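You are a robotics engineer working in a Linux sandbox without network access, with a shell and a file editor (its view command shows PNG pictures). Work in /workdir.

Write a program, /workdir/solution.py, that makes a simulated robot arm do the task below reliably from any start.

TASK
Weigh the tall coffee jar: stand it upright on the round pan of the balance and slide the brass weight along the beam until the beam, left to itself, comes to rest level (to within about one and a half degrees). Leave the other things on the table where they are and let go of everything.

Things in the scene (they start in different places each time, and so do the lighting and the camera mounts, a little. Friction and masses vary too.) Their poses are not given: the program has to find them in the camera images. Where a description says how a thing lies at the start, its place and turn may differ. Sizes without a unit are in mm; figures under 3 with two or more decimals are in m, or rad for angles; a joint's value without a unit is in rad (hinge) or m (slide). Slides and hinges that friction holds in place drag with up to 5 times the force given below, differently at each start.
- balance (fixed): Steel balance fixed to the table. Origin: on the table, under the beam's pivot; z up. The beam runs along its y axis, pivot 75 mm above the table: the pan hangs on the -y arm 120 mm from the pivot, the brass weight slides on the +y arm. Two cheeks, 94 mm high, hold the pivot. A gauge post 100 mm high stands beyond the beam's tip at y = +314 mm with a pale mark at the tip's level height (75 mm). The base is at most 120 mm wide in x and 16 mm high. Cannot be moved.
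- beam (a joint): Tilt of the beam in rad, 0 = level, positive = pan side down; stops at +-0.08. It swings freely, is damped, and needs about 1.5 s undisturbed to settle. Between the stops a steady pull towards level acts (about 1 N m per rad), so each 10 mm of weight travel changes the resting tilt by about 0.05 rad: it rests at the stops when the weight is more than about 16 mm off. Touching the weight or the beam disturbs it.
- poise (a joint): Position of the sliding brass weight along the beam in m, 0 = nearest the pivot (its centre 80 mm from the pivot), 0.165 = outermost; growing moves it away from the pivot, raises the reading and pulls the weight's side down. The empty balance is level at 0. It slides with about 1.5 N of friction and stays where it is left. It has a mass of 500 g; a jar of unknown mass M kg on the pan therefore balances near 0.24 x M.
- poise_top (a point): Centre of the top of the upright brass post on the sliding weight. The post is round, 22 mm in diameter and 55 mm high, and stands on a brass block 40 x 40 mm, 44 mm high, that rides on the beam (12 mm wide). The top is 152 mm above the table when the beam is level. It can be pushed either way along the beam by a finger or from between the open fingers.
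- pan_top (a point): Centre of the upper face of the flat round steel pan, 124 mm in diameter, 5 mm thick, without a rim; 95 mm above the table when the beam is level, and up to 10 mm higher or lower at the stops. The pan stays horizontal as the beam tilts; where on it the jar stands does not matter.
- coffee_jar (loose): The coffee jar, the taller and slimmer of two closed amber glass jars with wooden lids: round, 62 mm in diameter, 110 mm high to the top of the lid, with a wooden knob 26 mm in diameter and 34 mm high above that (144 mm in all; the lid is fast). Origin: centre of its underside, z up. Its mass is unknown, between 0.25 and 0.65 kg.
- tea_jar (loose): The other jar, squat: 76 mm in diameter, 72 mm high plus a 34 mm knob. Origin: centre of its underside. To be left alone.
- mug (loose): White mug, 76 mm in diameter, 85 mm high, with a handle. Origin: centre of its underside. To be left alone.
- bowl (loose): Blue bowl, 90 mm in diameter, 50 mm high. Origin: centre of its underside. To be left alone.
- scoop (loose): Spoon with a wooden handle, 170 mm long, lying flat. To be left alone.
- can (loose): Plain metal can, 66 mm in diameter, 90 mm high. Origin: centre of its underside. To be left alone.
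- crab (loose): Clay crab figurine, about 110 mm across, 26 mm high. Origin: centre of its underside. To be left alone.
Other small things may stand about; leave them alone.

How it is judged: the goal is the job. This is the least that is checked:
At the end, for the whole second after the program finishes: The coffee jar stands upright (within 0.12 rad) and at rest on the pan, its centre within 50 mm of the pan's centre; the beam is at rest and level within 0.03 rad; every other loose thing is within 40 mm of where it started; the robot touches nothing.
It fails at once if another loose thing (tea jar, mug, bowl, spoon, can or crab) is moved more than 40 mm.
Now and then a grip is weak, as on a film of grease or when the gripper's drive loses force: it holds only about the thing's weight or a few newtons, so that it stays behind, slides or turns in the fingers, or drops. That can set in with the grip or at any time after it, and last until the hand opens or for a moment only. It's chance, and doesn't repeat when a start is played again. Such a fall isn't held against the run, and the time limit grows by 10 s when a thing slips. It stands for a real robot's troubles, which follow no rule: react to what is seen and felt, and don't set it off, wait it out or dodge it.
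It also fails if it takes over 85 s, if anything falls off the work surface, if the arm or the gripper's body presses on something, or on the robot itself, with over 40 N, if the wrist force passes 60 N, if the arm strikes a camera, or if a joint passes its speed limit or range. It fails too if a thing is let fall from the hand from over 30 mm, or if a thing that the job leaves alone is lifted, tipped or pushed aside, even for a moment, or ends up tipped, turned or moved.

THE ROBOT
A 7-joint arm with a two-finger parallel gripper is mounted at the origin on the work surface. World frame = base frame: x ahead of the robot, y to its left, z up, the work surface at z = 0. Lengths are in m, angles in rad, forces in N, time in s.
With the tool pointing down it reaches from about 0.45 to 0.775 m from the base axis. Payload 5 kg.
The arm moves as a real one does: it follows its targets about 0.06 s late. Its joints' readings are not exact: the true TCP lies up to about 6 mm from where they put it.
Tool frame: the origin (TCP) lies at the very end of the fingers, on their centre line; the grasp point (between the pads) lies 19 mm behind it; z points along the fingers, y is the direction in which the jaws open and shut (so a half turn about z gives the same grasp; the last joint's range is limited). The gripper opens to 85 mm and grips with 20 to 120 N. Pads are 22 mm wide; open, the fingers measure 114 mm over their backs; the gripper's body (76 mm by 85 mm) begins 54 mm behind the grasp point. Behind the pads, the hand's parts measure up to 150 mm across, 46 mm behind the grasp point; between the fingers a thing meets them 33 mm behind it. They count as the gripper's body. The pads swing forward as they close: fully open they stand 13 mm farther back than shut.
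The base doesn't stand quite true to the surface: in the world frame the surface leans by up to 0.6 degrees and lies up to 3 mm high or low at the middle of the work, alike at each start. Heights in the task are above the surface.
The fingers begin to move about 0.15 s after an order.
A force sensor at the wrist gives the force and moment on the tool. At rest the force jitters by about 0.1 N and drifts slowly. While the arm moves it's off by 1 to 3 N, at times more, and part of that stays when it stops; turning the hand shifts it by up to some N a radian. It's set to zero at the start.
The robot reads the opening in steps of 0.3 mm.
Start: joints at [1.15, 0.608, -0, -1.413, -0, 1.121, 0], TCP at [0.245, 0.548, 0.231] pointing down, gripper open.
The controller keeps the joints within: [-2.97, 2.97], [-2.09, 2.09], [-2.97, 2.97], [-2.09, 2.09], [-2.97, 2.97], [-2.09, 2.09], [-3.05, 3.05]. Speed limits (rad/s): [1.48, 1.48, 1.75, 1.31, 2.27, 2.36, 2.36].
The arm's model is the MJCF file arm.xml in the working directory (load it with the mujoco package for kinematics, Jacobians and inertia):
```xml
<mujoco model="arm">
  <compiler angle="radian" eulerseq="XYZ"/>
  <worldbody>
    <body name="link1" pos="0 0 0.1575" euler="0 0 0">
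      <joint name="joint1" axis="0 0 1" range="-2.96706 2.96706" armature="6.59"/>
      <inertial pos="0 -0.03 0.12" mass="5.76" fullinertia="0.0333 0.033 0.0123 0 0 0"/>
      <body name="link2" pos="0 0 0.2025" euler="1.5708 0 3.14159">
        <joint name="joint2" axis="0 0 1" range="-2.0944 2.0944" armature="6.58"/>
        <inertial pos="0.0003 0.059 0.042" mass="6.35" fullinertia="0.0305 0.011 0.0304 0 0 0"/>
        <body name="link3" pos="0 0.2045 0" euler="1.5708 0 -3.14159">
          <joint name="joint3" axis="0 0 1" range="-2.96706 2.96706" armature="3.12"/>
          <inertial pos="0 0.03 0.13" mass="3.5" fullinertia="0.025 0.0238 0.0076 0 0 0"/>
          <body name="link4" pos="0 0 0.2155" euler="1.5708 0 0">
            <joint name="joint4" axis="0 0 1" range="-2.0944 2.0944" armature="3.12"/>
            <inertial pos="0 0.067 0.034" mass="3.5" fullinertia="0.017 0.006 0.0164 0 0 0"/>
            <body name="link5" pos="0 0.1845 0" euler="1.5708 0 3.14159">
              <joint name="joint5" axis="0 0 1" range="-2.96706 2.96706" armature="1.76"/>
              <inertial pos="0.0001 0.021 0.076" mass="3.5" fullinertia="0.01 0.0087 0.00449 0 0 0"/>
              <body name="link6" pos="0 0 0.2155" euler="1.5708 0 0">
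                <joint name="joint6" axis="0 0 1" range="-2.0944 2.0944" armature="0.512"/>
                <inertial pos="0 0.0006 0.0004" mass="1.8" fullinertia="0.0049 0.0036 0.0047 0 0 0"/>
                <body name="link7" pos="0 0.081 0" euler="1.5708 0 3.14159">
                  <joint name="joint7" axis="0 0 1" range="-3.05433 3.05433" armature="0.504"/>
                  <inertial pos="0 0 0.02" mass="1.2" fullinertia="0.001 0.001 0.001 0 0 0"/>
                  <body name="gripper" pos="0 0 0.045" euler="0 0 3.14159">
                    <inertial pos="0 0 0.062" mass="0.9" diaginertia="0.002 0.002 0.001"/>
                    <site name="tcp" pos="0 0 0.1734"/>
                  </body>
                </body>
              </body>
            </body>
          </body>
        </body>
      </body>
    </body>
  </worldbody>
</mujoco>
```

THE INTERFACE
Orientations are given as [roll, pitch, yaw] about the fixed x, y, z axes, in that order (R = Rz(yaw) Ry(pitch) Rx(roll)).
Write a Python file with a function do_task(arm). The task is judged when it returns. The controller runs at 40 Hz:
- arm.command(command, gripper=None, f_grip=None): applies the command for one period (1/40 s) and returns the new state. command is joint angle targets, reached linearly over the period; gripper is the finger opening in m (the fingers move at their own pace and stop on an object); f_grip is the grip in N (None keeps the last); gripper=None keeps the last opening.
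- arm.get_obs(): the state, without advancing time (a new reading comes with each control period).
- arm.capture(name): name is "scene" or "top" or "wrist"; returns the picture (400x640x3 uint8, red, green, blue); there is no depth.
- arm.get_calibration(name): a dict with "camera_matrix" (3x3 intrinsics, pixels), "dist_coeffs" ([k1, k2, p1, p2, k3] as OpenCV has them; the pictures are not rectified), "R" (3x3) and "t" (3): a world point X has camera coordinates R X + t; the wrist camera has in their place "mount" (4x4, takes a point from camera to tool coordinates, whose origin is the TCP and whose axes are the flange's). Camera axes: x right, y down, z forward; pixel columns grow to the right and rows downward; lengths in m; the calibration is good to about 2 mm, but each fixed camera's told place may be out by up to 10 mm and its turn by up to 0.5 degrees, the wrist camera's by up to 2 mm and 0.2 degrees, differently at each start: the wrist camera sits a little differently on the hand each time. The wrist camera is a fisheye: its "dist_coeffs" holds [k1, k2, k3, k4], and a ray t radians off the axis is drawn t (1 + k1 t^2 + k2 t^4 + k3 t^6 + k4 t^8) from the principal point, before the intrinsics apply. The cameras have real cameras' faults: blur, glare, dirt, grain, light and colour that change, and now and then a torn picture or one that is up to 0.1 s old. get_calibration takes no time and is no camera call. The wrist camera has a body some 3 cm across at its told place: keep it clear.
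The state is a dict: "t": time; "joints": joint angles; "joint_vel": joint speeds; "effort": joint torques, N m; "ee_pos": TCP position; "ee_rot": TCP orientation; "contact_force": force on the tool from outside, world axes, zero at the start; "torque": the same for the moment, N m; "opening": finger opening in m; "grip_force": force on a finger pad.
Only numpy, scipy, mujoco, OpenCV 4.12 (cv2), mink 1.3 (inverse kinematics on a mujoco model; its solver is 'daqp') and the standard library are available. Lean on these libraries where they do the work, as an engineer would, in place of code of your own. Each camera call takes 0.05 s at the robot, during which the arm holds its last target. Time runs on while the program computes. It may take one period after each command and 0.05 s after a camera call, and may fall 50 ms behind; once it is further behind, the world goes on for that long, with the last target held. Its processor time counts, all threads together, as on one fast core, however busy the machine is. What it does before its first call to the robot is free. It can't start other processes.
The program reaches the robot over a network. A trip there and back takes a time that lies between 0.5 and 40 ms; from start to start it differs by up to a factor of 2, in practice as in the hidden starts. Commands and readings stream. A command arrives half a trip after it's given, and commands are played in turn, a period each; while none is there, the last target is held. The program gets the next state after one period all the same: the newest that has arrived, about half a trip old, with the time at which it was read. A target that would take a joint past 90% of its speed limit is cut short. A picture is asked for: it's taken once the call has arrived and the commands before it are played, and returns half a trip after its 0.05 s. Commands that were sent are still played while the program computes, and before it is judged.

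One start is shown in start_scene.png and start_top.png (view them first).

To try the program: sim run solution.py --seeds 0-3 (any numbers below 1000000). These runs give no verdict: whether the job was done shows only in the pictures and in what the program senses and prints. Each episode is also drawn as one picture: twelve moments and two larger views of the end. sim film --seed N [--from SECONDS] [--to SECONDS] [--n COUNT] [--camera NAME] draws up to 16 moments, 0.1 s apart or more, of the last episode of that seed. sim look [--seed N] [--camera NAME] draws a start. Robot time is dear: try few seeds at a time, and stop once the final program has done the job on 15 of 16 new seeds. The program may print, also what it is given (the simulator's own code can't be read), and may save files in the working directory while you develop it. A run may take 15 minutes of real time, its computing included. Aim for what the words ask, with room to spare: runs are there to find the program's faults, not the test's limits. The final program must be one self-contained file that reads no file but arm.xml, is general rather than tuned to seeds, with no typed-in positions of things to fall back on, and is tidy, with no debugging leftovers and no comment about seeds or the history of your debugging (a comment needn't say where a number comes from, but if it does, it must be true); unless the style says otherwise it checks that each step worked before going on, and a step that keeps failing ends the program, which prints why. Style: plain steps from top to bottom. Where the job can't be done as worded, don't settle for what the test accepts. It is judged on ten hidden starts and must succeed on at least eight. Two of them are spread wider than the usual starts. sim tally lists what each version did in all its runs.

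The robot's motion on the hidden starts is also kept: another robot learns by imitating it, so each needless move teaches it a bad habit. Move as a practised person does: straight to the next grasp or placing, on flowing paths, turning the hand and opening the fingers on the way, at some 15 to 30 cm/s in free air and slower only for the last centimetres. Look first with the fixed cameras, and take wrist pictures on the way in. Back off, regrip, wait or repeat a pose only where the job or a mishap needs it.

View /workdir/start_scene.png

View /workdir/start_top.png

```bash
cd /workdir; ls -la; sim --help; nproc; python -c "import matplotlib; print(1)"; python --version
```

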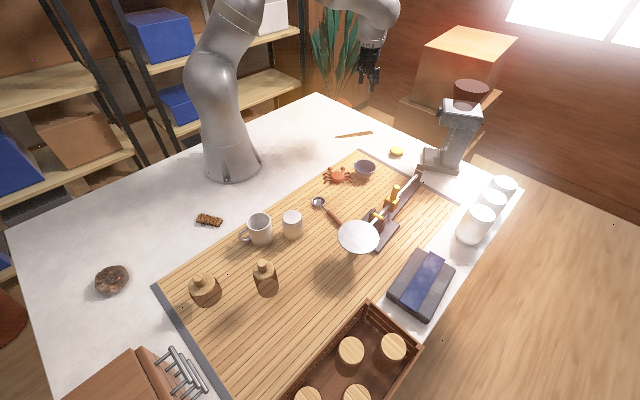

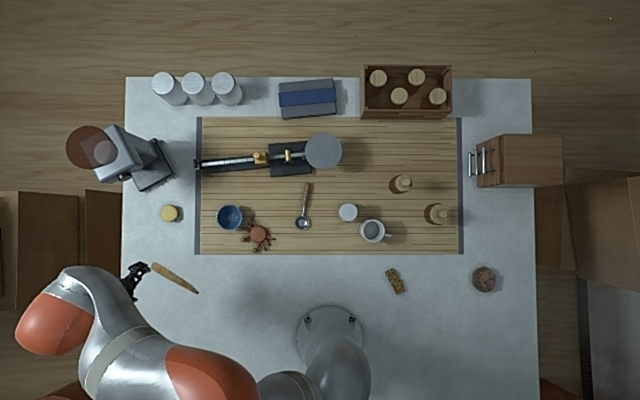

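```text
total 736
drwxr-xr-x  3 agent agent   4096 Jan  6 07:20 .
drwxr-xr-x 23 root  root    4096 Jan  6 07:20 ..
-rw-r--r--  1 agent agent   2247 Jan  1  1970 arm.xml
drwxr-xr-x  2 agent agent   4096 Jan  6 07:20 pics
-rw-r--r--  1 agent agent 426893 Jan  1  1970 start_scene.png
-rw-r--r--  1 agent agent 305808 Jan  1  1970 start_top.png
usage: sim [-h] {run,look,film,tally} ...

positional arguments:
  {run,look,film,tally}

options:
  -h, --help            show this help message and exit
4
Python 3.13.15
Traceback (most recent call last):
  File "<string>", line 1, in <module>
    import matplotlib; print(1)
    ^^^^^^^^^^^^^^^^^
ModuleNotFoundError: No module named 'matplotlib'
```

```bash
cd /workdir; for c in run look film tally; do sim $c --help; done; ls pics; sim look --seed 1; ls pics
```

```text
usage: sim run [-h] [--seeds SEEDS] [--film] program

positional arguments:
  program

options:
  -h, --help     show this help message and exit
  --seeds SEEDS
  --film
usage: sim look [-h] [--seed SEED] [--camera CAMERA]

options:
  -h, --help       show this help message and exit
  --seed SEED
  --camera CAMERA
usage: sim film [-h] [--seed SEED] [--from START] [--to STOP] [--n N]
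                [--camera CAMERA]

options:
  -h, --help       show this help message and exit
  --seed SEED
  --from START
  --to STOP
  --n N
  --camera CAMERA
usage: sim tally [-h] [program]

positional arguments:
  program

options:
  -h, --help  show this help message and exit
picture: /workdir/pics/look_1.png
look_1.png
```

View /workdir/pics/look_1.png

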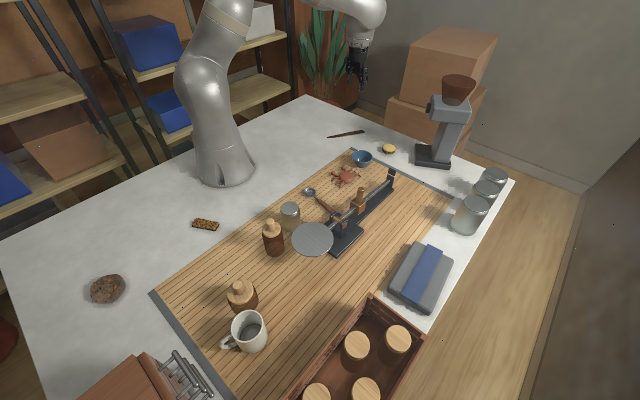

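```bash
cd /workdir; mkdir -p data; cat > probe.py <<'E'
import numpy as np, pickle, time, os
def do_task(arm):
    d={'obs':arm.get_obs()}
    for n in ('scene','top','wrist'):
        d[n]=[arm.capture(n) for _ in range(2)]
        d['cal_'+n]=arm.get_calibration(n)
    name='data/p_%d.pkl'%(time.time()*1000)
    pickle.dump(d,open(name,'wb'))
    print(name)
    if len(os.listdir('data'))<2:
        print({k:v for k,v in d.items() if k not in('scene','top','wrist')})
E
time sim run probe.py --seeds 0-0; time sim run probe.py --seeds 1-11; ls data pics
```

```text
seed 0: ran (1.73 s)
  peaks (forces smoothed over 0.04 s; joint_speed as a share of its limit): {'wrist_N': 0.03, 'joint_speed': 0.0}
  printed:
    data/p_1799220064551.pkl
    {'obs': {'t': 0.0, 'joints': array([ 1.14999631e+00,  6.07798208e-01,  6.85364837e-06, -1.41319826e+00,
           -8.87050585e-08,  1.12059048e+00,  6.64010787e-06]), 'joint_vel': array([-0.00093169, -0.00057474, -0.0010764 , -0.00026609,  0.00048589,
            0.00148471,  0.00019472]), 'effort': array([-1.34691537e-01, -5.81947129e+01, -5.33691336e-01,  2.40211927e+01,
           -6.42695321e-01, -3.64586706e-02,  3.75698216e-03]), 'ee_pos': array([0.24508749, 0.54765127, 0.2313228 ]), 'ee_rot': array([-3.14158882e+00, -5.70441484e-06,  1.14999533e+00]), 'contact_force': array([0., 0., 0.]), 'torque': array([-0.00229625, -0.0014853 , -0.00345393]), 'grip_force': 0.0, 'opening': 0.085362}, 'cal_scene': {'camera_matrix': array([[275.22222222,   0.        , 319.5       ],
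           [  0.        , 275.22222222, 199.5       ],
           [  0.        ,   0.        ,   1.        ]]), 'dist_coeffs': array([-0.0033,  0.0014,  0.    ,  0.    ,  0.    ]), 'R': array([[ 0.73278468,  0.68045961, -0.00115134],
           [ 0.50477643, -0.54472516, -0.66968296],
           [-0.45631937,  0.49015224, -0.74264622]]), 't': array([-0.38383122, -0.14993044,  1.19961152])}, 'cal_top': {'camera_matrix': array([[352.43333333,   0.        , 319.5       ],
           [  0.        , 352.43333333, 199.5       ],
           [  0.        ,   0.        ,   1.        ]]), 'dist_coeffs': array([-0.05,  0.06,  0.  ,  0.  ,  0.  ]), 'R': array([[-0.01018994, -0.99994316,  0.00313825],
           [-0.99788868,  0.00996759, -0.06417811],
           [ 0.06414318, -0.00378559, -0.99793353]]), 't': array([0.03189041, 0.50742974, 1.24381498])}, 'cal_wrist': {'camera_matrix': array([[265.145,   0.   , 315.96 ],
           [  0.   , 265.475, 198.75 ],
           [  0.   ,   0.   ,   1.   ]]), 'dist_coeffs': array([-1.84e-02, -1.22e-03, -1.33e-03,  4.00e-05]), 'mount': array([[ 6.03622100e-04, -9.53269844e-01, -3.02119579e-01,
             7.73045218e-02],
           [ 9.99999780e-01,  4.92591133e-04,  4.43697476e-04,
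            -1.15365635e-03],
           [-2.74141998e-04, -3.02119781e-01,  9.53269932e-01,
            -1.42773835e-01],
           [ 0.00000000e+00,  0.00000000e+00,  0.00000000e+00,
             1.00000000e+00]])}}
1 run
seed 1: ran (1.73 s)
  peaks (forces smoothed over 0.04 s; joint_speed as a share of its limit): {'wrist_N': 0.03, 'joint_speed': 0.0}
  printed:
    data/p_1799220070286.pkl
seed 2: ran (1.8 s)
  peaks (forces smoothed over 0.04 s; joint_speed as a share of its limit): {'wrist_N': 0.03, 'joint_speed': 0.0}
  printed:
    data/p_1799220071477.pkl
seed 3: ran (1.74 s)
  peaks (forces smoothed over 0.04 s; joint_speed as a share of its limit): {'wrist_N': 0.03, 'joint_speed': 0.0}
  printed:
    data/p_1799220071532.pkl
seed 4: ran (1.76 s)
  peaks (forces smoothed over 0.04 s; joint_speed as a share of its limit): {'wrist_N': 0.03, 'joint_speed': 0.0}
  printed:
    data/p_1799220071226.pkl
seed 5: ran (1.8 s)
  peaks (forces smoothed over 0.04 s; joint_speed as a share of its limit): {'wrist_N': 0.03, 'joint_speed': 0.0}
  printed:
    data/p_1799220075830.pkl
seed 6: ran (1.73 s)
  peaks (forces smoothed over 0.04 s; joint_speed as a share of its limit): {'wrist_N': 0.03, 'joint_speed': 0.0}
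  printed:
    data/p_1799220076933.pkl
seed 7: ran (1.74 s)
  peaks (forces smoothed over 0.04 s; joint_speed as a share of its limit): {'wrist_N': 0.03, 'joint_speed': 0.0}
  printed:
    data/p_1799220077397.pkl
seed 8: ran (1.72 s)
  peaks (forces smoothed over 0.04 s; joint_speed as a share of its limit): {'wrist_N': 0.03, 'joint_speed': 0.0}
  printed:
    data/p_1799220077327.pkl
seed 9: ran (1.72 s)
  peaks (forces smoothed over 0.04 s; joint_speed as a share of its limit): {'wrist_N': 0.03, 'joint_speed': 0.0}
  printed:
    data/p_1799220080595.pkl
seed 10: ran (1.75 s)
  peaks (forces smoothed over 0.04 s; joint_speed as a share of its limit): {'wrist_N': 0.03, 'joint_speed': 0.0}
  printed:
    data/p_1799220081782.pkl
seed 11: ran (1.73 s)
  peaks (forces smoothed over 0.04 s; joint_speed as a share of its limit): {'wrist_N': 0.03, 'joint_speed': 0.0}
  printed:
    data/p_1799220082067.pkl
11 run
data:
p_1799220064551.pkl
p_1799220070286.pkl
p_1799220071226.pkl
p_1799220071477.pkl
p_1799220071532.pkl
p_1799220075830.pkl
p_1799220076933.pkl
p_1799220077327.pkl
p_1799220077397.pkl
p_1799220080595.pkl
p_1799220081782.pkl
p_1799220082067.pkl

pics:
look_1.png

real	0m5.360s
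user	0m0.032s
sys	0m0.000s

real	0m17.302s
user	0m0.029s
sys	0m0.004s
```

```bash
cd /workdir; cat > v1.py <<'E'
import pickle,glob,cv2,numpy as np
D=[pickle.load(open(f,'rb')) for f in sorted(glob.glob('data/p_*'))]
def grid(ims,c): 
    while len(ims)%c: ims.append(ims[0]*0)
    return np.vstack([np.hstack(ims[i:i+c]) for i in range(0,len(ims),c)])[:,:,::-1]
cv2.imwrite('pics/tops.png',grid([cv2.resize(d['top'][0][90:280,160:500],None,fx=2,fy=2,interpolation=cv2.INTER_CUBIC) for d in D],3))
cv2.imwrite('pics/scenes.png',grid([cv2.resize(d['scene'][0][130:380,140:480],None,fx=2,fy=2,interpolation=cv2.INTER_CUBIC) for d in D],3))
cv2.imwrite('pics/wr.png',grid([d['wrist'][0] for d in D[:4]],2))
for d in D:
    print([(-d['cal_'+n]['R'].T@d['cal_'+n]['t']).round(3) for n in('top','scene')], d['cal_wrist']['mount'][:3,3].round(4))
E
python v1.py
```

View /workdir/pics/tops.png

View /workdir/pics/scenes.png

View /workdir/pics/wr.png

```text
[array([0.427, 0.032, 1.274]), array([ 0.904, -0.408,  0.79 ])] [ 0.0773 -0.0012 -0.1428]
[array([0.405, 0.044, 1.292]), array([ 0.909, -0.429,  0.748])] [ 0.0773 -0.0012 -0.1428]
[array([0.406, 0.03 , 1.293]), array([ 0.92 , -0.39 ,  0.776])] [ 0.0773 -0.0012 -0.1428]
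[array([0.419, 0.059, 1.301]), array([ 0.922, -0.399,  0.772])] [ 0.0773 -0.0012 -0.1428]
[array([0.432, 0.042, 1.301]), array([ 0.923, -0.414,  0.773])] [ 0.0773 -0.0012 -0.1428]
[array([0.417, 0.054, 1.282]), array([ 0.913, -0.418,  0.774])] [ 0.0773 -0.0012 -0.1428]
[array([0.442, 0.029, 1.287]), array([ 0.907, -0.411,  0.782])] [ 0.0773 -0.0012 -0.1428]
[array([0.438, 0.049, 1.291]), array([ 0.94 , -0.407,  0.748])] [ 0.0773 -0.0012 -0.1428]
[array([0.4  , 0.032, 1.277]), array([ 0.897, -0.422,  0.749])] [ 0.0773 -0.0012 -0.1428]
[array([0.419, 0.044, 1.298]), array([ 0.909, -0.399,  0.761])] [ 0.0773 -0.0012 -0.1428]
[array([0.444, 0.03 , 1.303]), array([ 0.907, -0.4  ,  0.773])] [ 0.0773 -0.0012 -0.1428]
[array([0.411, 0.034, 1.304]), array([ 0.898, -0.391,  0.772])] [ 0.0773 -0.0012 -0.1428]
```

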